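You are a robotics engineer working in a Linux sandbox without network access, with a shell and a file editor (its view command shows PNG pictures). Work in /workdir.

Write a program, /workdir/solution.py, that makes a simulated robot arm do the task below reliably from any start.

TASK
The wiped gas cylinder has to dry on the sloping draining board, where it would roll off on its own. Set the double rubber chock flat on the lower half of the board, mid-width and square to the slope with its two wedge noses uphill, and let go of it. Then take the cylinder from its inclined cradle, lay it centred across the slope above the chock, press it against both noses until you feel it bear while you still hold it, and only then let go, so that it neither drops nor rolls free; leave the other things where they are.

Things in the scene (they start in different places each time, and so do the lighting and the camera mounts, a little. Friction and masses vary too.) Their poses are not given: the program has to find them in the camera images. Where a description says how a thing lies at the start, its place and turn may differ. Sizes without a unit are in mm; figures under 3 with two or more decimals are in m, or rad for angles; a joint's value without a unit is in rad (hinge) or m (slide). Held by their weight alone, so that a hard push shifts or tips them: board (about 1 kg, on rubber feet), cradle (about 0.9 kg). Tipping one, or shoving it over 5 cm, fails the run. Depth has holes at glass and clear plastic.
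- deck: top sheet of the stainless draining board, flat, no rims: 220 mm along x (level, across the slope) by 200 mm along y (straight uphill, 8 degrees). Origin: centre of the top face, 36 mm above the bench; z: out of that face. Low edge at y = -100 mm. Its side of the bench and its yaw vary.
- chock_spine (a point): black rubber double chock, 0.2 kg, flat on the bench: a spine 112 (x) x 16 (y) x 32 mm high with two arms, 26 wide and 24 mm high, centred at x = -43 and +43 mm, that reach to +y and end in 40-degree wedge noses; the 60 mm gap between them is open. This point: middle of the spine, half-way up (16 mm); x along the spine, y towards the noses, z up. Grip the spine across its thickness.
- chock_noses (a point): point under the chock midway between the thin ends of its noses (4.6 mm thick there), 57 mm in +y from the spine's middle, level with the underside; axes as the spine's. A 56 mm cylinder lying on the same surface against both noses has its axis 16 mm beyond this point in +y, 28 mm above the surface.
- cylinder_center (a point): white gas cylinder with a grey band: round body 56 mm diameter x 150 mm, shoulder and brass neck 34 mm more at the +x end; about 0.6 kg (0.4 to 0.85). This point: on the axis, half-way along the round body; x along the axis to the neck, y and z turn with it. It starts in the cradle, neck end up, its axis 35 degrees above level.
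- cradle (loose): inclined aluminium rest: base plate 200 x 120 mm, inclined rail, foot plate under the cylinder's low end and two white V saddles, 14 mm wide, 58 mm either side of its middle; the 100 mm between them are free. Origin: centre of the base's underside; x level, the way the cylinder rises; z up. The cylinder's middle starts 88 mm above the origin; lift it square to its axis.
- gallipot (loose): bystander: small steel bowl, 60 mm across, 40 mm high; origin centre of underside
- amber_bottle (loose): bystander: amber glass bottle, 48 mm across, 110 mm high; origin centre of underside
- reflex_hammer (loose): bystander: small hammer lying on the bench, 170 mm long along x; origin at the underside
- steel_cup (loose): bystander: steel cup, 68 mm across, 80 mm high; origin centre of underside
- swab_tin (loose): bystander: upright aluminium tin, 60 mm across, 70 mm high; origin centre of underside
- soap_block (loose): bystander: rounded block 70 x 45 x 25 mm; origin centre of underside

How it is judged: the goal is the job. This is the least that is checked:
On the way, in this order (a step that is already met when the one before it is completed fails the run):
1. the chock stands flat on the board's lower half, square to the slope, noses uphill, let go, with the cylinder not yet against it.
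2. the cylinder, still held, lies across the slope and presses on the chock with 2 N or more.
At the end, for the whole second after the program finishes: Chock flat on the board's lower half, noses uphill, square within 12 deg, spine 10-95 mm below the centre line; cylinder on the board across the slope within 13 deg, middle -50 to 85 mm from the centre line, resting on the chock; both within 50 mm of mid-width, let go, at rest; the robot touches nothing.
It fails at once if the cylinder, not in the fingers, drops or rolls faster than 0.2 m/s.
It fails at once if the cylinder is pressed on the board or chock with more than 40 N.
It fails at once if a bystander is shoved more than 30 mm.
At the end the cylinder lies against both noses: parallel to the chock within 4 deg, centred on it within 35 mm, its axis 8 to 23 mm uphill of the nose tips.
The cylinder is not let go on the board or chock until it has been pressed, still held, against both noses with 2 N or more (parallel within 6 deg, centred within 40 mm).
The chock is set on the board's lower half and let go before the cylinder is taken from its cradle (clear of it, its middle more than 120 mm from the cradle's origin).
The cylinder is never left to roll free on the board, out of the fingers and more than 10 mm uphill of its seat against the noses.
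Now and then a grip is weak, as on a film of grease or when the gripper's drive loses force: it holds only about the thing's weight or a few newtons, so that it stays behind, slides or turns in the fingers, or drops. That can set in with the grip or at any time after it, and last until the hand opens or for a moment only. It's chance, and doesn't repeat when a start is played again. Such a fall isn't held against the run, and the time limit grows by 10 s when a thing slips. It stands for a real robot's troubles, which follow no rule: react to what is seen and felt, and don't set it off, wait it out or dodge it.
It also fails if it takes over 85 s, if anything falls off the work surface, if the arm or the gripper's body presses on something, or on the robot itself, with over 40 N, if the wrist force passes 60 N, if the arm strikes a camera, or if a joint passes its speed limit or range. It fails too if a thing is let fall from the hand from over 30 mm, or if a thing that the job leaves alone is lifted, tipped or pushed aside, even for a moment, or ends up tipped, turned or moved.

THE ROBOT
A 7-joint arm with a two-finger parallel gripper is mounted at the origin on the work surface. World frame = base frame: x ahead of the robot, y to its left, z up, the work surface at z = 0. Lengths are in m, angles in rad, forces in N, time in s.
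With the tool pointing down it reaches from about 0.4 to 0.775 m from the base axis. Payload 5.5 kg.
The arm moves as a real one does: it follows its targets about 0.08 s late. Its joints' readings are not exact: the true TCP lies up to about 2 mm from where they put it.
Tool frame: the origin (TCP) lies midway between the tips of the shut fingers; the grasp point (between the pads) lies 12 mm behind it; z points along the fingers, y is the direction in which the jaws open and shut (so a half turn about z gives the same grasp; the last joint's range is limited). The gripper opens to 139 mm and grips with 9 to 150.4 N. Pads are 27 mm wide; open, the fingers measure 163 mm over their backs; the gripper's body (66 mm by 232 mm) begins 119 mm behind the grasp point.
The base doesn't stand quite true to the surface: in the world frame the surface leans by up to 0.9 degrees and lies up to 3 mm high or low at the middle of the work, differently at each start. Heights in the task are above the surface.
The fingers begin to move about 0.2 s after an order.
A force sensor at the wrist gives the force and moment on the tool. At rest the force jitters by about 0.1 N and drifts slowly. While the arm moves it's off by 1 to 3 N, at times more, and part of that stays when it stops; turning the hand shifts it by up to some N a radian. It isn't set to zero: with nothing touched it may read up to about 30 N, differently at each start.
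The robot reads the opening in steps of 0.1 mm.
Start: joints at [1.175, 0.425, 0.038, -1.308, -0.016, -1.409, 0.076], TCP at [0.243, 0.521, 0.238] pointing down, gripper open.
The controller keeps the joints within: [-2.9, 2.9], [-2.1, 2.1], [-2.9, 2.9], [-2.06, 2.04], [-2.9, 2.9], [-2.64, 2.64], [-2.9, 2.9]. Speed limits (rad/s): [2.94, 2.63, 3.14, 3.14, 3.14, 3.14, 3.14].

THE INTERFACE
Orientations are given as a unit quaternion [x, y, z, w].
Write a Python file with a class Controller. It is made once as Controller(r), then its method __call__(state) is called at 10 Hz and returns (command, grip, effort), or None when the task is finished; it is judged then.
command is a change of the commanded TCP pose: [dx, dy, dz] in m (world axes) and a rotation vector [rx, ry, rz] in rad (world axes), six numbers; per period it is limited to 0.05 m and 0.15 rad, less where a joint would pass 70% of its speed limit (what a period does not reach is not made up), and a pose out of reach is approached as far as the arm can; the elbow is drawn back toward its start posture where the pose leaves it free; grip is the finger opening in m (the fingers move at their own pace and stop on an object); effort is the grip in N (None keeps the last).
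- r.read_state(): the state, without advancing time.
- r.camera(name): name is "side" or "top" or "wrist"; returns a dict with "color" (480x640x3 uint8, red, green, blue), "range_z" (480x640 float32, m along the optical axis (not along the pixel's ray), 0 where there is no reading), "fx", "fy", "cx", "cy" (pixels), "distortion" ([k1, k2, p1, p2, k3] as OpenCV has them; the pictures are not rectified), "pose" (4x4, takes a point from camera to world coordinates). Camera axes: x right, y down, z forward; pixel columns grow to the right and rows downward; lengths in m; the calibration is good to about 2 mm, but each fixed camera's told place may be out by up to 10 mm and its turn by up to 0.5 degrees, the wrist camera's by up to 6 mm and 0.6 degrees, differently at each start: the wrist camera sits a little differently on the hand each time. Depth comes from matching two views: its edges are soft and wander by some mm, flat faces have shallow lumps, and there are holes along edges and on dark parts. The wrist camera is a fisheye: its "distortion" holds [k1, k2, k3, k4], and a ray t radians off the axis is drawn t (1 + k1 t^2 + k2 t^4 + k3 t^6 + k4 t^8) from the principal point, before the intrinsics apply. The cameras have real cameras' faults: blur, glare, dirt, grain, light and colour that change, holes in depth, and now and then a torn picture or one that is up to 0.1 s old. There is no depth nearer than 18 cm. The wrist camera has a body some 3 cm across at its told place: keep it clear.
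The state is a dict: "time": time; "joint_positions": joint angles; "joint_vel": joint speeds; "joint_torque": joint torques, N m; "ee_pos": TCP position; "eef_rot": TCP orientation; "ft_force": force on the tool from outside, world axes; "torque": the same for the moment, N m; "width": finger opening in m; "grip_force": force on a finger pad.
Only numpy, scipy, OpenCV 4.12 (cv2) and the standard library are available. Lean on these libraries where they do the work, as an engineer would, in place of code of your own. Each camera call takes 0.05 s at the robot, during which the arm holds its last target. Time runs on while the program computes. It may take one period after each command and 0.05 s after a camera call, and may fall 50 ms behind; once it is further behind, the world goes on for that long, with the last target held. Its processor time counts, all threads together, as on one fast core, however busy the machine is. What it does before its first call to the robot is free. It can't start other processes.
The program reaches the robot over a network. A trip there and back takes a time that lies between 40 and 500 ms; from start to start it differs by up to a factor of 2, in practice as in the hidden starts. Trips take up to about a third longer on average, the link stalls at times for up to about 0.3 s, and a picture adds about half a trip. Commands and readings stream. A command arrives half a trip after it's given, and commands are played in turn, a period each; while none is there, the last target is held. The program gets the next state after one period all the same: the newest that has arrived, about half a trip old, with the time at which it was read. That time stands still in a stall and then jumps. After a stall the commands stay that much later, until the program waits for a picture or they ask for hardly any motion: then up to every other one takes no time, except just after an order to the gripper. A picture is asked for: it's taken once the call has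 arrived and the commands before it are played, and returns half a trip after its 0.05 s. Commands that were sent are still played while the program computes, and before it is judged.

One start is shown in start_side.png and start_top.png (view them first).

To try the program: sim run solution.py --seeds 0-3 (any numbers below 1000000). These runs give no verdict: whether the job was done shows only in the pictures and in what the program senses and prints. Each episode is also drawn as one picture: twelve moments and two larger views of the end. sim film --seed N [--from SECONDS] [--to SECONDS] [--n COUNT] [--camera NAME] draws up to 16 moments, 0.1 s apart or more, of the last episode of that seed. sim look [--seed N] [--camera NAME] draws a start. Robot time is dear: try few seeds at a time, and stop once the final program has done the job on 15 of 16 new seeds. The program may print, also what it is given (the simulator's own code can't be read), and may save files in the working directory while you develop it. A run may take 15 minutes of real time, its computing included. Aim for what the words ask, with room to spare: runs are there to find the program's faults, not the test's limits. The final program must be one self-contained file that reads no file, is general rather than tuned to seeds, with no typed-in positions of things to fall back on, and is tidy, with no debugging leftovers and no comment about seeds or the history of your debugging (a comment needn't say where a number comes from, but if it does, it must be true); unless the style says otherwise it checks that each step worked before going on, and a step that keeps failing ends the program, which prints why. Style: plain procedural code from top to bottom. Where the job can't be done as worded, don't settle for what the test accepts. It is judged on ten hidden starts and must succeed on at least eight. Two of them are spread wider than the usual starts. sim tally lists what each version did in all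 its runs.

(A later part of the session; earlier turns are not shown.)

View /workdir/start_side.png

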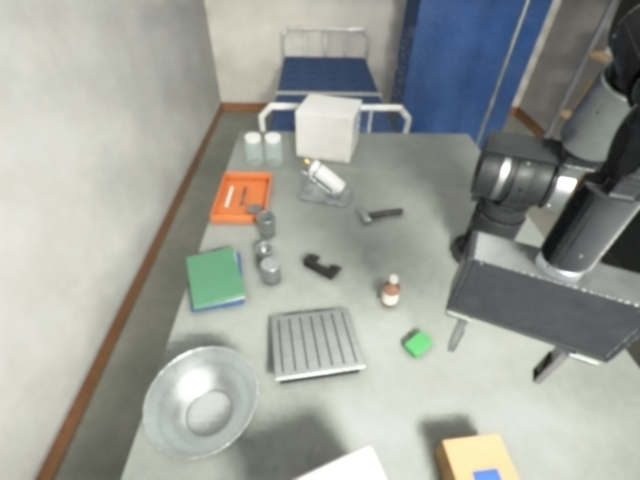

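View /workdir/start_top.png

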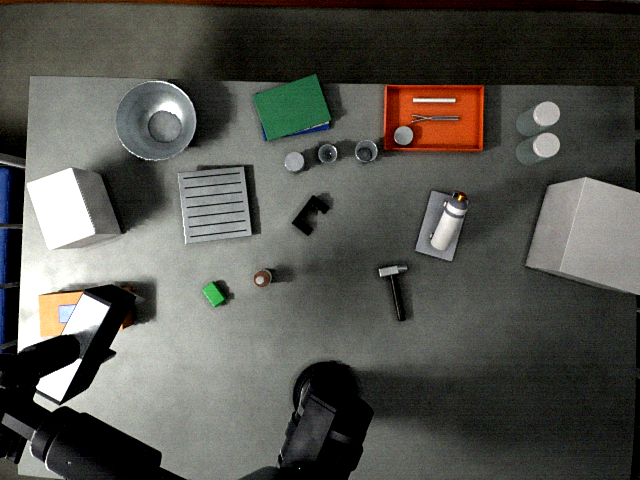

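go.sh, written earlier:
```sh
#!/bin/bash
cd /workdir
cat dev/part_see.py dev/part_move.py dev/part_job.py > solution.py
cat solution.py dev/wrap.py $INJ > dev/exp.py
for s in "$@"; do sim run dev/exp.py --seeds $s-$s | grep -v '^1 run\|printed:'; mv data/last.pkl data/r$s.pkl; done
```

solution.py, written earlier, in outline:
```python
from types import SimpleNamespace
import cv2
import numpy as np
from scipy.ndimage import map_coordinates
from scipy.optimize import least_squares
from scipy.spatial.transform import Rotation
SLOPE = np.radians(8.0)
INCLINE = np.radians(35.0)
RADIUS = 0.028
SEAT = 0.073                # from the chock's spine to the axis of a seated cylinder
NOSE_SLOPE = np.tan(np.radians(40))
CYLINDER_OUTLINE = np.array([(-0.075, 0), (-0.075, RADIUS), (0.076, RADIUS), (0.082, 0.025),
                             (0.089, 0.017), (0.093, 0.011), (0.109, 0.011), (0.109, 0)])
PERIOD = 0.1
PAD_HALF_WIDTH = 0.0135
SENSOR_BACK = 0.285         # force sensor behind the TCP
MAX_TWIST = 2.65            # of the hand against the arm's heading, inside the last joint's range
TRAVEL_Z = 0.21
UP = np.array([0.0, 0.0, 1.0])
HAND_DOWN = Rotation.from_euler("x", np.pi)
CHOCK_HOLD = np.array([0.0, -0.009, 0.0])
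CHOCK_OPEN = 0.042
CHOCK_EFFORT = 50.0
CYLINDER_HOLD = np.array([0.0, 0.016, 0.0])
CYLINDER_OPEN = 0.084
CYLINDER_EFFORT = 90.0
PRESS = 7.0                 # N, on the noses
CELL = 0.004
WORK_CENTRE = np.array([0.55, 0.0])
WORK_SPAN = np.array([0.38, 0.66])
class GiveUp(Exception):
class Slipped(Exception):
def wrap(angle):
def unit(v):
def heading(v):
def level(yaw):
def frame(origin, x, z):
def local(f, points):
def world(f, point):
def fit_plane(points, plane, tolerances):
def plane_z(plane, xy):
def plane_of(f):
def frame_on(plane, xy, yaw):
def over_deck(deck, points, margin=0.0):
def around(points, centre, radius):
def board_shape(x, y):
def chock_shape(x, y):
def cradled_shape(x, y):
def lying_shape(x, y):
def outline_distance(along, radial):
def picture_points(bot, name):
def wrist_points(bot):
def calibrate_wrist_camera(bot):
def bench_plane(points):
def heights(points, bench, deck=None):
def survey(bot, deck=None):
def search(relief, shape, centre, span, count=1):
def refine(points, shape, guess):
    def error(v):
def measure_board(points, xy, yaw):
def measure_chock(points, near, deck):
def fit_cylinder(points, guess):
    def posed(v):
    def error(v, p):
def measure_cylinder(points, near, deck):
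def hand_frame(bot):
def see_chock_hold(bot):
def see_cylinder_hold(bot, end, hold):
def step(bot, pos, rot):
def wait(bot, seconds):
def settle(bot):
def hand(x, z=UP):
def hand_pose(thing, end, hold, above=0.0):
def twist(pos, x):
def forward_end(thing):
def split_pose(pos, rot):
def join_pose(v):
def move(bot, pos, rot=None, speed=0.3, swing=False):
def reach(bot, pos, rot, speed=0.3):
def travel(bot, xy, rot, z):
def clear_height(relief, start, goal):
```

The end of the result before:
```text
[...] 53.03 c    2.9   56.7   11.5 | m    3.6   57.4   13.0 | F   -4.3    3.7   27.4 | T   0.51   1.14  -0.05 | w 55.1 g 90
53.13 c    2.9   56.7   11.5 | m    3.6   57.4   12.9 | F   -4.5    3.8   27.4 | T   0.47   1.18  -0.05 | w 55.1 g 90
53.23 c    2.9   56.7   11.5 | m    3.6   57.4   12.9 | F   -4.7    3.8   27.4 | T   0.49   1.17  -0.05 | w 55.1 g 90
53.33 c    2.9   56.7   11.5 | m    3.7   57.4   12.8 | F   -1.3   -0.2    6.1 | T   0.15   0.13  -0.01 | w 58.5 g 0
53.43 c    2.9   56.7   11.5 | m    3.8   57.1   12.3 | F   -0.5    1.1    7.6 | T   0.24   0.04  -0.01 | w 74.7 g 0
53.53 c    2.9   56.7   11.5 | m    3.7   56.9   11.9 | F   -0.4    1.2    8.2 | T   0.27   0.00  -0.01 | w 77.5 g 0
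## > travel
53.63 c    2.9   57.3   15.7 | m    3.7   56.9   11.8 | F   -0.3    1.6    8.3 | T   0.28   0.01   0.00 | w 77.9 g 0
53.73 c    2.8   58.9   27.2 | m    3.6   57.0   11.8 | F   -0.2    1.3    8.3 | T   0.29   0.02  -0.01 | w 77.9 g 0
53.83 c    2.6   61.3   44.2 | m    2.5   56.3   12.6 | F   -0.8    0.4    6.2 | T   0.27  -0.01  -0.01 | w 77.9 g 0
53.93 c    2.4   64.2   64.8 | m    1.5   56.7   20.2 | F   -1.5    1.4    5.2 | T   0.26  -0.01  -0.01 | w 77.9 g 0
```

```bash
cd /workdir; cat > dev/t6.py <<'E'
import pickle,numpy as np,sys
sys.path.insert(0,'.')
from solution import *
for s in (0,1,2,3,6,8):
    d=pickle.load(open(f'data/r{s}.pkl','rb'))
    A=np.array([(st['time'],split_pose(st['ee_pos'],Rotation.from_quat(st['eef_rot']))[3],*st['joint_positions'],*abs(st['joint_vel'])/[2.94,2.63,3.14,3.14,3.14,3.14,3.14],st['ee_pos'][2]) for st,*_ in d['log']])
    print(s,'qmin',A[:,2:9].min(0).round(2),'qmax',A[:,2:9].max(0).round(2),'vel',A[:,9:16].max(0).round(2),A[A[:,9:16].max(1).argmax(),0])
    print('   ',' '.join('%.0f:%.2f/%.2f'%(a[0],a[1],a[8]+a[1]) for a in A[30:230:12]))
E
python3 dev/t6.py
```

```text
0 qmin [-0.96  0.21 -0.24 -1.82 -0.02 -1.42 -1.77] qmax [ 1.17  0.54  0.22 -1.27  0.79 -0.79  0.79] vel [0.33 0.13 0.09 0.23 0.35 0.24 0.59] 28.9833
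    5:0.02/0.03 6:1.03/0.04 7:0.95/0.03 9:0.93/-0.00 10:0.93/-0.00 11:0.83/0.03 12:-0.53/-0.09 13:-0.68/-0.17 15:-0.68/-0.18 16:-0.69/-0.18 17:-0.69/-0.18 18:-0.68/-0.17 19:-0.70/-0.13 21:-0.71/-0.09 22:0.38/-0.01 23:0.91/-0.05 25:0.90/-0.84
1 qmin [-0.85  0.2  -0.42 -1.94 -0.7  -1.68 -2.76] qmax [ 1.31  0.79  0.25 -0.88  0.18 -0.44  1.63] vel [0.45 0.14 0.22 0.35 0.32 0.39 0.55] 35.0583
    4:0.91/-0.03 5:0.92/0.01 7:1.24/0.06 8:2.26/0.13 9:2.57/0.13 11:2.87/0.12 12:2.87/0.15 13:2.87/0.13 15:2.80/0.10 16:1.86/-0.02 17:0.99/-0.04 18:0.95/-0.04 19:0.95/-0.02 21:0.95/-0.00 22:0.95/0.01 23:0.95/0.03 25:1.02/0.05
2 qmin [-0.75  0.16 -0.33 -1.88 -0.02 -1.48 -1.38] qmax [ 1.17  0.68  0.12 -1.1   0.82 -0.45  0.72] vel [0.32 0.22 0.12 0.38 0.4  0.42 0.51] 27.4167
    5:0.18/0.01 6:0.68/0.03 7:0.65/0.03 8:0.65/0.03 10:0.65/0.04 11:0.10/-0.08 12:-0.45/-0.21 13:-0.45/-0.26 15:-0.45/-0.26 16:-0.45/-0.26 17:-0.45/-0.14 19:-0.51/0.07 20:0.15/0.03 21:0.46/0.06 23:0.53/-0.75 24:0.48/-0.90 25:0.49/-0.89
3 qmin [-0.65  0.26 -0.32 -2.   -0.83 -1.72 -0.84] qmax [ 1.27  0.91  0.28 -0.67  0.09 -0.65  2.11] vel [0.54 0.2  0.11 0.31 0.35 0.28 0.7 ] 29.2667
    4:0.51/0.01 6:0.76/0.07 7:0.90/0.10 8:0.92/0.10 9:0.92/0.09 11:0.92/0.08 12:0.76/-0.01 13:0.57/-0.01 15:0.58/-0.01 16:0.58/0.00 17:0.57/0.01 18:0.58/0.05 19:0.63/0.10 21:0.10/0.10 22:-0.88/0.10 24:-1.04/0.93 25:-0.94/1.16
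6 qmin [-0.51  0.13 -0.44 -2.04 -0.05 -1.42 -2.66] qmax [ 1.17  0.61  0.37 -1.15  0.96 -0.32  0.81] vel [0.27 0.24 0.12 0.38 0.32 0.45 0.42] 26.8583
    4:-0.12/0.02 6:-0.14/0.01 7:-0.14/-0.00 8:-0.14/0.01 9:-0.11/0.03 11:0.87/0.06 12:2.21/0.05 13:2.55/0.01 14:2.55/-0.05 16:2.55/-0.08 17:2.55/-0.10 18:2.55/-0.11 19:2.55/-0.11 20:2.55/-0.06 22:2.56/0.09 23:2.01/0.03 24:0.92/-0.06
8 qmin [-0.8   0.18 -0.32 -1.91 -0.05 -1.42 -2.73] qmax [ 1.17  0.61  0.33 -1.25  0.9  -0.56  0.64] vel [0.33 0.19 0.1  0.31 0.38 0.34 0.51] 46.8917
    5:0.35/0.03 6:0.40/0.04 7:0.40/0.03 9:0.40/0.03 10:0.40/0.04 11:1.33/0.06 12:2.55/0.02 14:2.65/-0.02 15:2.66/-0.04 16:2.65/-0.06 17:2.65/-0.07 18:2.65/-0.07 20:2.65/-0.08 21:2.65/-0.04 22:2.57/0.10 24:1.86/0.02 25:0.31/-0.14
```

```bash
cd /workdir; cat > dev/t7.py <<'E'
import pickle,numpy as np,sys
sys.path.insert(0,'.')
from solution import *
np.set_printoptions(precision=4,suppress=True,linewidth=200)
S=[st for s in (0,1,2,3,6,8) for st,*_ in pickle.load(open(f'data/r{s}.pkl','rb'))['log'][::3]]
Q=np.array([s['joint_positions'] for s in S]);P=np.array([s['ee_pos'] for s in S]);R=Rotation.from_quat([s['eef_rot'] for s in S])
import itertools
best=[]
for sg in itertools.product((1,-1),repeat=6):
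    Rs=[Rotation.from_euler('z',Q[:,0])]
    for k,(a,g) in enumerate(zip('yzyzyz',sg)): Rs.append(Rs[-1]*Rotation.from_euler(a,g*Q[:,k+1]))
    D=Rs[-1].inv()*R; best.append((np.mean((D*D.mean().inv()).magnitude()),sg,Rs))
e,sg,Rs=min(best,key=lambda b:b[0]); print(e,sg)
A=np.concatenate([np.tile(np.eye(3)[None,:,2:],(len(Q),1,1))]+[Rs[k].as_matrix()[:,:,[0,2]] for k in (1,3,5)]+[Rs[k].as_matrix()[:,:,:2] for k in (0,2,4)],2).reshape(-1,13)
x=np.linalg.lstsq(A,P.ravel(),rcond=None)[0]; print(x,np.std(A@x-P.ravel()))
for s in (3,6):
  for st,p,q,_ in pickle.load(open(f'data/r{s}.pkl','rb'))['log'][200:340:4]:
    if st['joint_positions'][3]<-1.7: print(s,'%.1f'%st['time'],st['joint_positions'],st['ee_pos'],np.linalg.norm(st['ee_pos']-x[6]*Rotation.from_quat(st['eef_rot']).apply(UP)-x[0]*UP))
E
python3 dev/t7.py
```

```text
4.920690369806381e-16 (1, 1, -1, 1, -1, 1)
[ 0.3235 -0.      0.467  -0.      0.3825  0.      0.4477  0.      0.0992  0.     -0.0761 -0.     -0.0598] 1.0048448779468693e-15
3 23.5 [ 1.0289  0.2879 -0.0418 -1.8405 -0.5218 -1.0283  1.7177] [0.454  0.2869 0.1938] 0.542862929064333
3 23.9 [ 1.2052  0.3738 -0.1144 -1.9361 -0.7175 -0.9784  2.0338] [0.4553 0.2905 0.1709] 0.5146749019996757
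3 24.3 [ 1.1757  0.4483 -0.1756 -1.9717 -0.7643 -0.8415  2.0628] [0.4845 0.2743 0.1316] 0.5003287553424088
3 24.7 [ 1.1466  0.5612 -0.2491 -1.9949 -0.8251 -0.6825  2.1048] [0.515  0.2562 0.0814] 0.48972300140462177
3 25.1 [ 1.1572  0.5767 -0.2715 -1.993  -0.8215 -0.6594  2.1019] [0.5179 0.2561 0.0771] 0.488793247655461
3 25.5 [ 1.1696  0.5847 -0.2872 -1.9881 -0.808  -0.6539  2.0917] [0.5177 0.256  0.0763] 0.48895023833423956
3 25.9 [ 1.1807  0.5903 -0.3017 -1.984  -0.7955 -0.6489  2.0822] [0.5178 0.2558 0.0763] 0.48895130752526456
3 26.3 [ 1.2011  0.5748 -0.3055 -1.9768 -0.7698 -0.6722  2.0628] [0.5115 0.2599 0.085 ] 0.49024231579828714
3 26.7 [ 1.2119  0.5731 -0.316  -1.9724 -0.757  -0.6779  2.0527] [0.5106 0.2591 0.0883] 0.49056900070384474
3 27.3 [ 1.229   0.5644 -0.3212 -1.9652 -0.7358 -0.6999  2.0367] [0.5054 0.26   0.0945] 0.49190239847934186
3 27.7 [ 1.2656  0.5068 -0.3087 -1.9444 -0.6972 -0.7804  2.0054] [0.4896 0.2717 0.1234] 0.49824617879933336
3 28.1 [ 1.2623  0.4247 -0.2959 -1.8821 -0.6526 -0.9029  1.9076] [0.49   0.2708 0.1765] 0.5182220128627185
3 28.5 [ 1.2551  0.378  -0.2888 -1.835  -0.6269 -0.9784  1.8381] [0.491  0.2691 0.2103] 0.5331899894227772
3 28.9 [ 1.0386  0.3265 -0.2873 -1.8309 -0.5293 -0.8838  1.4985] [0.5346 0.2105 0.2084] 0.5304444755702059
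3 29.3 [ 0.5165  0.3036 -0.2019 -1.7    -0.2089 -0.872   0.7212] [0.6005 0.0796 0.211 ] 0.562739066931384
6 27.0 [-0.222   0.2189 -0.356  -1.7756  0.2673 -0.8293 -0.4382] [ 0.4884 -0.2687  0.2049] 0.5047137726336614
6 27.4 [-0.3215  0.1257 -0.3372 -2.0366  0.5954 -0.5045 -0.8773] [ 0.4877 -0.2701  0.1828] 0.3971499200962388
6 27.8 [-0.3722  0.21   -0.2856 -2.0372  0.7309 -0.4418 -1.0148] [ 0.51   -0.2731  0.15  ] 0.3941720219871633
6 28.2 [-0.485   0.3436 -0.1525 -2.0241  0.9144 -0.3431 -1.2021] [ 0.5451 -0.2813  0.093 ] 0.40136205934264624
6 28.6 [-0.5133  0.372  -0.1171 -2.0175  0.9567 -0.3183 -1.2471] [ 0.5548 -0.2845  0.0817] 0.4050155097651426
6 29.0 [-0.513   0.3711 -0.1171 -2.0173  0.957  -0.3183 -1.2472] [ 0.5552 -0.2846  0.0824] 0.4050877549246547
6 29.4 [-0.5128  0.3711 -0.1172 -2.0172  0.9573 -0.3172 -1.2474] [ 0.5553 -0.285   0.0825] 0.40511079253264753
6 29.8 [-0.4892  0.3501 -0.148  -2.0202  0.9309 -0.3378 -1.2187] [ 0.5489 -0.283   0.092 ] 0.40256905386884906
6 30.4 [-0.4801  0.3441 -0.1609 -2.0209  0.9179 -0.347  -1.204 ] [ 0.5453 -0.2824  0.0943] 0.4017894675019493
6 30.8 [-0.4038  0.2709 -0.2529 -2.0264  0.8297 -0.4043 -1.1116] [ 0.5272 -0.2777  0.1287] 0.3963581534234607
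6 31.2 [-0.3127  0.2319 -0.334  -1.9805  0.6885 -0.4745 -0.9422] [ 0.5237 -0.2774  0.1613] 0.41354497696621917
6 31.6 [-0.2255  0.1761 -0.4017 -1.9176  0.5499 -0.5599 -0.7794] [ 0.5254 -0.2769  0.2092] 0.43841833379017303
6 32.0 [-0.064   0.1948 -0.4254 -1.8847  0.3997 -0.5753 -0.5291] [ 0.5469 -0.2355  0.2102] 0.45620050583468813
6 32.4 [ 0.2373  0.2703 -0.4226 -1.7581  0.1804 -0.7187 -0.0838] [ 0.5913 -0.1066  0.2102] 0.5112589312336197
```

```bash
cd /workdir; cat > dev/t8.py <<'E'
import pickle,numpy as np,sys,time
sys.path.insert(0,'.')
from solution import *
np.set_printoptions(precision=2,suppress=True,linewidth=200)
AX=np.array([(0,0,1),(0,1,0),(0,0,1),(0,-1,0),(0,0,1),(0,-1,0),(0,0,1)])
LK=np.array([(0,.0992,.3235),(0,0,.467),(0,-.0761,0),(0,0,.3825),(0,-.0598,0),(0,0,.4477),(0,0,0)])
def fk(q):
    R=np.eye(3);p=np.zeros(3)
    for M,l in zip(Rotation.from_rotvec(AX*q[:,None]).as_matrix(),LK): R=R@M;p=p+R@l
    return p,R
st=pickle.load(open('data/r0.pkl','rb'))['log'][0][0]; q0=st['joint_positions']
p,R=fk(q0); print(p-st['ee_pos'],R.T@Rotation.from_quat(st['eef_rot']).as_matrix())
D=R.T@Rotation.from_quat(st['eef_rot']).as_matrix()
def ik(pos,rot,q3):
    def e(v):
        q=np.r_[v[:2],q3,v[2:]];p,R=fk(q); return np.r_[p-pos,(R@D-rot.as_matrix()).ravel()]
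    f=least_squares(e,[heading(pos),.4,-1.7,0,-1,0]); return np.r_[f.x[:2],q3,f.x[2:]] if f.cost<1e-8 else np.full(7,np.nan)
for x,y,yaw in [(.49,.149,-7),(.49,-.149,7),(.49,-.149,-20),(.546,-.283,-12.6),(.509,.26,-28),(.488,.288,10),(.472,-.368,10),(.495,-.353,-38),(.45,.2,20),(.45,-.2,-20),(.46,.25,0),(.46,-.25,0)]:
    c=frame(np.array([x,y,.088]),level(np.radians(yaw))+np.tan(INCLINE)*UP,UP)
    print(x,y,yaw,'r %.2f'%np.hypot(x,y))
    for ab,pt in((0,0),(.06,0),(0,.2),(0,.35)):
        print('    ',ab,pt,np.array([ik(*hand_pose(c,1,np.array([0,.016,pt]),ab),q3)[3] for q3 in(-.8,-.4,0,.4,.8)]))
E
python3 dev/t8.py; dev/go.sh 9
```

```text
[-0. -0. -0.] [[-1. -0.  0.]
 [ 0. -1.  0.]
 [ 0. -0.  1.]]
0.49 0.149 -7 r 0.51
     0 0 [  nan -2.44 -2.53 -2.62 -2.69]
     0.06 0 [-2.38 -2.45 -2.54 -2.62 -2.69]
     0 0.2 [-2.   -2.18 -2.3  -2.41 -2.49]
     0 0.35 [-1.83 -1.96 -2.09 -2.2  -2.29]
0.49 -0.149 7 r 0.51
     0 0 [-2.09 -2.15 -2.24 -2.33 -2.41]
     0.06 0 [-2.1  -2.17 -2.26 -2.34 -2.41]
     0 0.2 [-1.92 -2.01 -2.13 -2.24 -2.33]
     0 0.35 [-1.79 -1.9  -2.01 -2.13 -2.23]
0.49 -0.149 -20 r 0.51
     0 0 [-2.44 -2.37   nan   nan -2.48]
     0.06 0 [nan nan nan nan nan]
     0 0.2 [-2.   -2.14 -2.3  -2.42 -2.52]
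     0 0.35 [-1.84 -1.96 -2.09 -2.2  -2.3 ]
0.546 -0.283 -12.6 r 0.61
     0 0 [-1.89 -1.96 -2.06 -2.18   nan]
     0.06 0 [-1.93 -2.01 -2.11 -2.22 -2.31]
     0 0.2 [-1.7  -1.79 -1.92 -2.06 -2.19]
     0 0.35 [-1.53 -1.64 -1.77 -1.89 -2.01]
0.509 0.26 -28 r 0.57
     0 0 [-1.81 -1.95 -2.06 -2.16 -2.24]
     0.06 0 [-1.79 -1.91 -2.02 -2.12 -2.2 ]
     0 0.2 [-1.67 -1.81 -1.93 -2.04 -2.14]
     0 0.35 [-1.56 -1.68 -1.81 -1.93 -2.03]
0.488 0.288 10 r 0.57
     0 0 [-2.05 -2.32 -2.42 -2.51 -2.59]
     0.06 0 [-2.27 -2.36 -2.45 -2.53 -2.61]
     0 0.2 [-1.86 -2.02 -2.17 -2.28 -2.37]
     0 0.35 [-1.69 -1.81 -1.94 -2.06 -2.16]
0.472 -0.368 10 r 0.60
     0 0 [-1.66 -1.73 -1.83 -1.94 -2.04]
     0.06 0 [-1.65 -1.73 -1.82 -1.93 -2.02]
     0 0.2 [-1.55 -1.64 -1.75 -1.87 -1.98]
     0 0.35 [-1.46 -1.55 -1.67 -1.8  -1.91]
0.495 -0.353 -38 r 0.61
     0 0 [-1.94 -2.04   nan -2.39 -2.51]
     0.06 0 [-2.01 -2.2    nan   nan   nan]
     0 0.2 [-1.75 -1.87 -2.03 -2.18 -2.29]
     0 0.35 [-1.58 -1.69 -1.82 -1.95 -2.06]
0.45 0.2 20 r 0.49
     0 0 [-2.47 -2.35   nan   nan -2.52]
     0.06 0 [nan nan nan nan nan]
     0 0.2 [-2.05 -2.2  -2.35 -2.47 -2.56]
     0 0.35 [-1.9  -2.02 -2.14 -2.25 -2.34]
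0.45 -0.2 -20 r 0.49
     0 0 [-2.5  -2.51 -2.52 -2.54 -2.59]
     0.06 0 [-2.51   nan -2.55 -2.54 -2.83]
     0 0.2 [-2.04 -2.16 -2.3  -2.42 -2.51]
     0 0.35 [-1.89 -2.   -2.12 -2.23 -2.33]
0.46 0.25 0 r 0.52
     0 0 [  nan -2.4  -2.48 -2.56 -2.63]
     0.06 0 [-2.3  -2.38 -2.47 -2.55 -2.63]
     0 0.2 [-1.96 -2.13 -2.25 -2.36 -2.44]
     0 0.35 [-1.79 -1.92 -2.05 -2.16 -2.25]
0.46 -0.25 0 r 0.52
     0 0 [-2.03 -2.09 -2.18 -2.27 -2.36]
     0.06 0 [-2.03 -2.11 -2.2  -2.28 -2.36]
     0 0.2 [-1.87 -1.96 -2.07 -2.18 -2.28]
     0 0.35 [-1.75 -1.85 -1.97 -2.08 -2.18]
seed 9: ran (53.49 s, 1.45 s of it while the program computed)
  peaks (forces smoothed over 0.04 s; joint_speed as a share of its limit): {'wrist_N': 16.37, 'joint_speed': 0.73}
    3.9  . measure_board [ 0.502 -0.19   0.042] yaw 8.1
    7.3  . measure_chock [ 0.636 -0.042  0.003] yaw 135.6
    12.0  . grip force 13.378914892673492 weak True
    12.1  . grip force 49.9959272146225 weak False
    14.5  . see_chock_hold [ 0.    -0.015  0.004]
    23.6  . measure_chock [ 0.51  -0.245  0.034] yaw 8.2 ON DECK [-0.    -0.057  0.   ] 0.1
    26.2  . measure_cylinder [0.49  0.149 0.09 ] yaw -6.9
    34.5  . see_cylinder_hold [-0.001  0.016  0.001]
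    38.0  . see_cylinder_hold [-0.001  0.016 -0.001]
    39.7  . see_cylinder_hold [-0.001  0.016  0.001]
    46.5 the noses bear 10.2 N, 12 mm off the chock's middle
    52.0  . measure_cylinder [ 0.501 -0.178  0.071] yaw 8.0 VS CHOCK [0.001 0.072 0.027] -0.2
    52.0 done: the cylinder rests against the chock
seed 9 drawn, picture: /workdir/pics/film_25_9.png
```

```bash
cd /workdir; python3 - <<'E'
import pickle,numpy as np
from scipy.spatial.transform import Rotation as Ro
np.set_printoptions(precision=2,suppress=True,linewidth=200)
for st,p,q,_ in pickle.load(open('data/r9.pkl','rb'))['log']:
    if 26<st['time']<38 and int(st['time']*10)%2: print('%.1f'%st['time'],st['joint_positions'],p*1000,(st['ee_pos']-p)*1000,np.degrees((Ro.from_quat(st['eef_rot'])*Ro.from_quat(q).inv()).as_rotvec()),st['ft_force'])
E
sim film --seed 9 --from 26 --to 37 --n 12
```

```text
26.4 [ 0.38  0.18  0.09 -1.63 -0.02 -1.32  0.65] [433.72 169.69 233.32] [0.55 1.66 7.13] [ 0.41  3.53 -0.36] [-6.96 -5.28 -9.6 ]
26.6 [ 0.42  0.16  0.07 -1.69 -0.04 -1.26  0.67] [433.08 165.87 217.4 ] [ 1.69  3.58 15.33] [ 1.12  9.76 -1.07] [ -6.61  -5.62 -11.01]
26.8 [ 0.51  0.07  0.04 -1.86 -0.13 -1.08  0.77] [432.31 161.32 198.4 ] [ 2.1   4.17 21.66] [ 1.6  12.37 -1.43] [ -7.95  -7.4  -11.51]
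27.0 [ 0.71 -0.01 -0.07 -2.04 -0.28 -0.89  0.95] [431.67 157.5  182.48] [-1.48  5.39 26.49] [ 2.59 12.73 -1.38] [-9.48 -5.23 -8.64]
27.2 [ 1.14  0.08 -0.44 -2.05 -0.3  -0.8   1.03] [431.4 155.9 175.8] [-9.46 10.29 12.61] [ 2.89 14.89 -1.46] [ -5.89  -5.11 -11.64]
27.4 [ 1.51  0.2  -0.79 -2.05 -0.22 -0.72  1.04] [437.32 155.19 167.22] [-21.94  11.23   6.74] [ 1.94 13.17 -1.04] [ -7.83  -5.37 -10.25]
27.6 [ 1.54  0.24 -0.84 -2.05 -0.17 -0.68  0.99] [451.83 153.44 146.19] [-32.62  15.61  21.56] [ 1.88 12.64 -0.63] [-6.87 -4.4  -9.34]
27.8 [ 1.45  0.3  -0.82 -2.05 -0.09 -0.61  0.89] [470.02 151.25 119.83] [-36.23  12.34  30.66] [ 2.38 12.63 -1.29] [-8.86 -5.02 -9.45]
28.0 [ 1.34  0.38 -0.78 -2.05  0.   -0.53  0.78] [486.98 149.21  95.26] [-35.67  10.37  28.54] [ 2.12 12.68 -1.46] [-7.59 -6.03 -9.54]
28.2 [ 1.23  0.44 -0.72 -2.05  0.07 -0.46  0.69] [497.81 147.9   79.56] [-28.75   8.66  18.66] [ 2.08 12.68 -1.56] [-7.89 -4.47 -9.68]
28.4 [ 1.15  0.47 -0.67 -2.05  0.09 -0.41  0.65] [499.39 147.71  77.27] [-17.8    6.6    2.64] [ 2.06 12.7  -1.64] [ -6.56  -4.62 -10.6 ]
28.6 [ 1.13  0.48 -0.65 -2.05  0.1  -0.4   0.64] [499.39 147.71  77.27] [-14.12   7.37  -2.11] [ 2.03 12.63 -1.49] [ -6.98  -5.37 -10.2 ]
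28.8 [ 1.13  0.48 -0.65 -2.05  0.1  -0.4   0.64] [499.39 147.71  77.27] [-14.54   9.87  -1.96] [ 2.02 12.61 -1.21] [-7.22 -4.79 -9.7 ]
29.0 [ 1.14  0.48 -0.65 -2.05  0.1  -0.4   0.64] [499.39 147.71  77.27] [-14.55  10.25  -1.91] [ 2.02 12.6  -1.17] [-7.24 -4.89 -9.85]
29.2 [ 1.14  0.48 -0.65 -2.05  0.1  -0.4   0.64] [499.39 147.71  77.27] [-14.51   9.8   -2.1 ] [ 1.97 12.6  -1.2 ] [-7.06 -4.96 -9.89]
29.4 [ 1.14  0.48 -0.65 -2.05  0.1  -0.4   0.64] [499.39 147.71  77.27] [-14.51   9.66  -2.2 ] [ 1.95 12.61 -1.2 ] [-7.18 -4.82 -9.79]
29.6 [ 1.14  0.48 -0.65 -2.05  0.1  -0.4   0.64] [499.39 147.71  77.27] [-14.49   9.63  -2.19] [ 1.95 12.6  -1.21] [-7.21 -5.01 -9.84]
29.8 [ 1.14  0.48 -0.65 -2.05  0.1  -0.4   0.64] [499.39 147.71  77.27] [-14.49   9.62  -2.2 ] [ 1.95 12.6  -1.21] [-7.25 -4.93 -9.7 ]
30.0 [ 1.14  0.48 -0.65 -2.05  0.1  -0.4   0.64] [485.97 156.62  75.23] [-1.07  0.71 -0.16] [ 0.14  0.93 -0.09] [-7.2  -4.87 -9.77]
30.2 [ 1.15  0.49 -0.68 -2.05  0.13 -0.39  0.61] [492.14 152.52  76.16] [-5.65  5.1   0.2 ] [ 1.21  5.7  -0.66] [-6.06 -5.26 -8.73]
30.4 [ 1.3   0.6  -0.85 -2.05  0.45 -0.32  0.36] [498.32 148.42  77.1 ] [-7.63  6.86 -0.1 ] [ 1.66  7.03 -0.7 ] [ -6.32  -5.97 -10.3 ]
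30.6 [ 1.4   0.75 -1.01 -2.05  0.88 -0.31 -0.02] [499.39 147.71  77.27] [-6.29  2.95 -3.2 ] [ 0.5   3.82 -0.22] [ -7.36  -5.82 -10.11]
30.8 [ 1.43  0.82 -1.09 -2.05  1.1  -0.34 -0.21] [499.39 147.71  77.27] [-2.94 -2.12 -3.11] [-0.34  1.87 -0.27] [-6.53 -5.6  -9.54]
31.0 [ 1.43  0.81 -1.09 -2.05  1.1  -0.34 -0.21] [499.39 147.71  77.27] [-3.6   0.88 -1.63] [ 0.44  1.96 -0.23] [-6.95 -4.54 -9.4 ]
31.2 [ 1.43  0.81 -1.09 -2.05  1.1  -0.34 -0.21] [499.39 147.71  77.27] [-3.99  0.5  -1.83] [ 0.52  2.02 -0.31] [-7.52 -4.66 -9.66]
31.4 [ 1.43  0.81 -1.09 -2.05  1.1  -0.34 -0.21] [499.39 147.71  77.27] [-4.27 -0.23 -2.55] [ 0.38  2.06 -0.33] [-7.47 -4.95 -9.77]
31.6 [ 1.43  0.81 -1.09 -2.05  1.1  -0.34 -0.21] [499.39 147.71  77.27] [-4.38 -0.47 -2.81] [ 0.33  2.08 -0.33] [-7.38 -4.89 -9.73]
31.8 [ 1.43  0.81 -1.09 -2.05  1.1  -0.34 -0.21] [499.39 147.71  77.27] [-4.41 -0.51 -2.84] [ 0.32  2.08 -0.33] [-7.51 -4.8  -9.64]
32.0 [ 1.43  0.81 -1.09 -2.05  1.1  -0.34 -0.21] [499.39 147.71  77.27] [-4.42 -0.52 -2.87] [ 0.32  2.08 -0.33] [-7.41 -4.93 -9.71]
32.2 [ 1.43  0.81 -1.09 -2.05  1.1  -0.34 -0.21] [496.12 147.32  75.14] [-1.15 -0.14 -0.75] [ 0.08  0.54 -0.09] [-7.32 -4.72 -9.83]
32.4 [ 1.43  0.82 -1.1  -2.05  1.14 -0.35 -0.25] [499.39 147.71  77.27] [-4.27  0.98 -2.9 ] [ 0.52  1.88 -0.24] [-7.41 -4.93 -9.75]
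32.6 [ 1.45  0.9  -1.18 -2.06  1.32 -0.41 -0.41] [499.39 147.71  77.27] [-0.83 -0.2  -0.6 ] [ 0.19  0.33 -0.16] [-7.95 -4.06 -9.63]
32.8 [ 1.45  0.92 -1.2  -2.06  1.36 -0.42 -0.44] [499.39 147.71  77.27] [-0.18 -1.8  -1.33] [-0.34  0.06 -0.03] [ -6.35  -5.27 -10.26]
33.0 [ 1.45  0.91 -1.2  -2.06  1.36 -0.42 -0.44] [499.39 147.71  77.27] [0.1  0.64 0.62] [ 0.22 -0.01 -0.03] [ -7.28  -5.08 -10.1 ]
33.2 [ 1.45  0.91 -1.2  -2.06  1.36 -0.42 -0.44] [499.39 147.71  77.27] [-0.1   0.71  0.27] [0.15 0.01 0.01] [ -6.77  -5.25 -10.3 ]
33.4 [ 1.45  0.92 -1.2  -2.06  1.36 -0.42 -0.44] [499.39 147.71  77.27] [-0.22  0.36 -0.18] [0.03 0.03 0.03] [ -7.22  -5.07 -10.05]
33.6 [ 1.45  0.92 -1.2  -2.06  1.36 -0.42 -0.44] [498.57 147.81  78.46] [ 0.6   0.17 -1.4 ] [0.01 0.03 0.03] [-7.02 -4.78 -8.02]
33.8 [ 1.46  0.92 -1.21 -2.06  1.36 -0.43 -0.44] [494.25 148.33  84.72] [ 4.03  0.07 -7.42] [0.07 0.11 0.04] [ -5.99  -5.59 -16.7 ]
34.0 [ 1.48  0.94 -1.25 -2.06  1.37 -0.47 -0.43] [491.46 148.67  88.76] [ 3.28 -0.06 -5.93] [0.04 0.08 0.04] [ -7.45  -5.14 -17.14]
34.2 [ 1.5   0.97 -1.29 -2.06  1.38 -0.5  -0.43] [491.46 148.67  88.76] [ 0.15 -0.21 -0.77] [-0.2  -0.01  0.09] [ -7.46  -5.11 -16.87]
34.7 [ 1.5   0.97 -1.3  -2.06  1.38 -0.52 -0.43] [476.77 150.44 110.05] [ 12.79  -0.6  -19.8 ] [ 0.31  0.14 -0.05] [ -6.26  -4.22 -17.57]
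34.9 [ 1.54  1.04 -1.42 -2.06  1.42 -0.64 -0.44] [468.79 151.4  121.61] [ 10.7   -0.25 -15.45] [ 0.54  0.11 -0.15] [ -7.7   -6.69 -17.43]
35.1 [ 1.56  1.15 -1.54 -2.06  1.46 -0.78 -0.46] [468.79 151.4  135.42] [  2.8   -3.8  -14.51] [-0.66 -0.29 -0.16] [ -6.86  -7.52 -15.25]
35.3 [ 1.57  1.14 -1.56 -2.05  1.44 -0.81 -0.44] [468.79 151.4  165.8 ] [ -1.31   0.63 -36.22] [ 0.22  0.22 -0.05] [ -6.5   -3.56 -17.41]
35.5 [ 1.58  1.12 -1.63 -2.01  1.37 -0.86 -0.4 ] [468.79 151.4  196.19] [ -0.12   0.79 -37.06] [ 0.33  0.05 -0.03] [ -7.9   -5.49 -18.61]
35.7 [ 1.58  1.11 -1.69 -1.97  1.3  -0.92 -0.35] [468.79 151.4  210.  ] [  0.16   0.66 -19.11] [ 0.32 -0.02 -0.02] [ -7.11  -3.64 -16.44]
35.9 [ 1.58  1.1  -1.73 -1.95  1.27 -0.95 -0.33] [475.64 136.61 210.  ] [-6.42 15.17 -0.62] [ 0.05 -1.85 -0.72] [ -7.69  -4.37 -15.69]
36.1 [ 1.55  1.07 -1.71 -1.93  1.25 -0.96 -0.37] [491.28  96.71 210.  ] [-19.    46.78  -1.06] [-0.9  -5.18 -1.79] [ -6.74  -2.98 -18.11]
36.3 [ 1.4   0.96 -1.65 -1.87  1.18 -0.99 -0.47] [507.39  38.41 210.  ] [-20.99  70.9   -1.24] [-1.29 -7.41 -2.95] [ -8.68  -2.26 -18.19]
36.5 [ 1.14  0.81 -1.51 -1.76  1.05 -1.05 -0.58] [517.1  -29.82 210.  ] [-13.71  84.09  -0.65] [-1.62 -8.39 -3.77] [ -8.43  -5.44 -15.94]
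36.7 [ 0.8   0.69 -1.29 -1.61  0.88 -1.15 -0.66] [517.66 -97.4  210.  ] [-1.66 85.58  1.67] [-1.71 -8.4  -3.88] [ -5.49  -3.93 -18.5 ]
36.9 [ 0.45  0.66 -1.08 -1.45  0.75 -1.29 -0.75] [ 511.53 -152.89  210.  ] [ 7.84 69.84  3.09] [-1.88 -7.17 -3.51] [ -4.87  -5.31 -16.29]
37.1 [ 0.18  0.68 -0.92 -1.3   0.66 -1.43 -0.82] [ 505.13 -185.44  210.  ] [ 8.58 40.86  2.23] [-1.49 -4.51 -2.47] [ -6.93  -5.35 -17.61]
37.3 [ 0.03  0.71 -0.8  -1.19  0.59 -1.51 -0.85] [ 504.07 -189.97  210.  ] [2.   6.08 0.41] [-0.5  -1.11 -0.94] [ -5.96  -5.06 -17.69]
37.5 [-0.02  0.7  -0.73 -1.17  0.54 -1.53 -0.84] [ 504.07 -189.97  210.  ] [-1.04 -3.22 -0.83] [-0.08  0.09 -0.3 ] [ -7.38  -5.87 -17.74]
37.7 [-0.04  0.67 -0.68 -1.19  0.5  -1.52 -0.82] [ 504.07 -189.97  210.  ] [0.61 0.76 1.26] [-0.01 -0.12  0.1 ] [ -6.72  -4.47 -16.83]
picture: /workdir/pics/part_0_9.png
```

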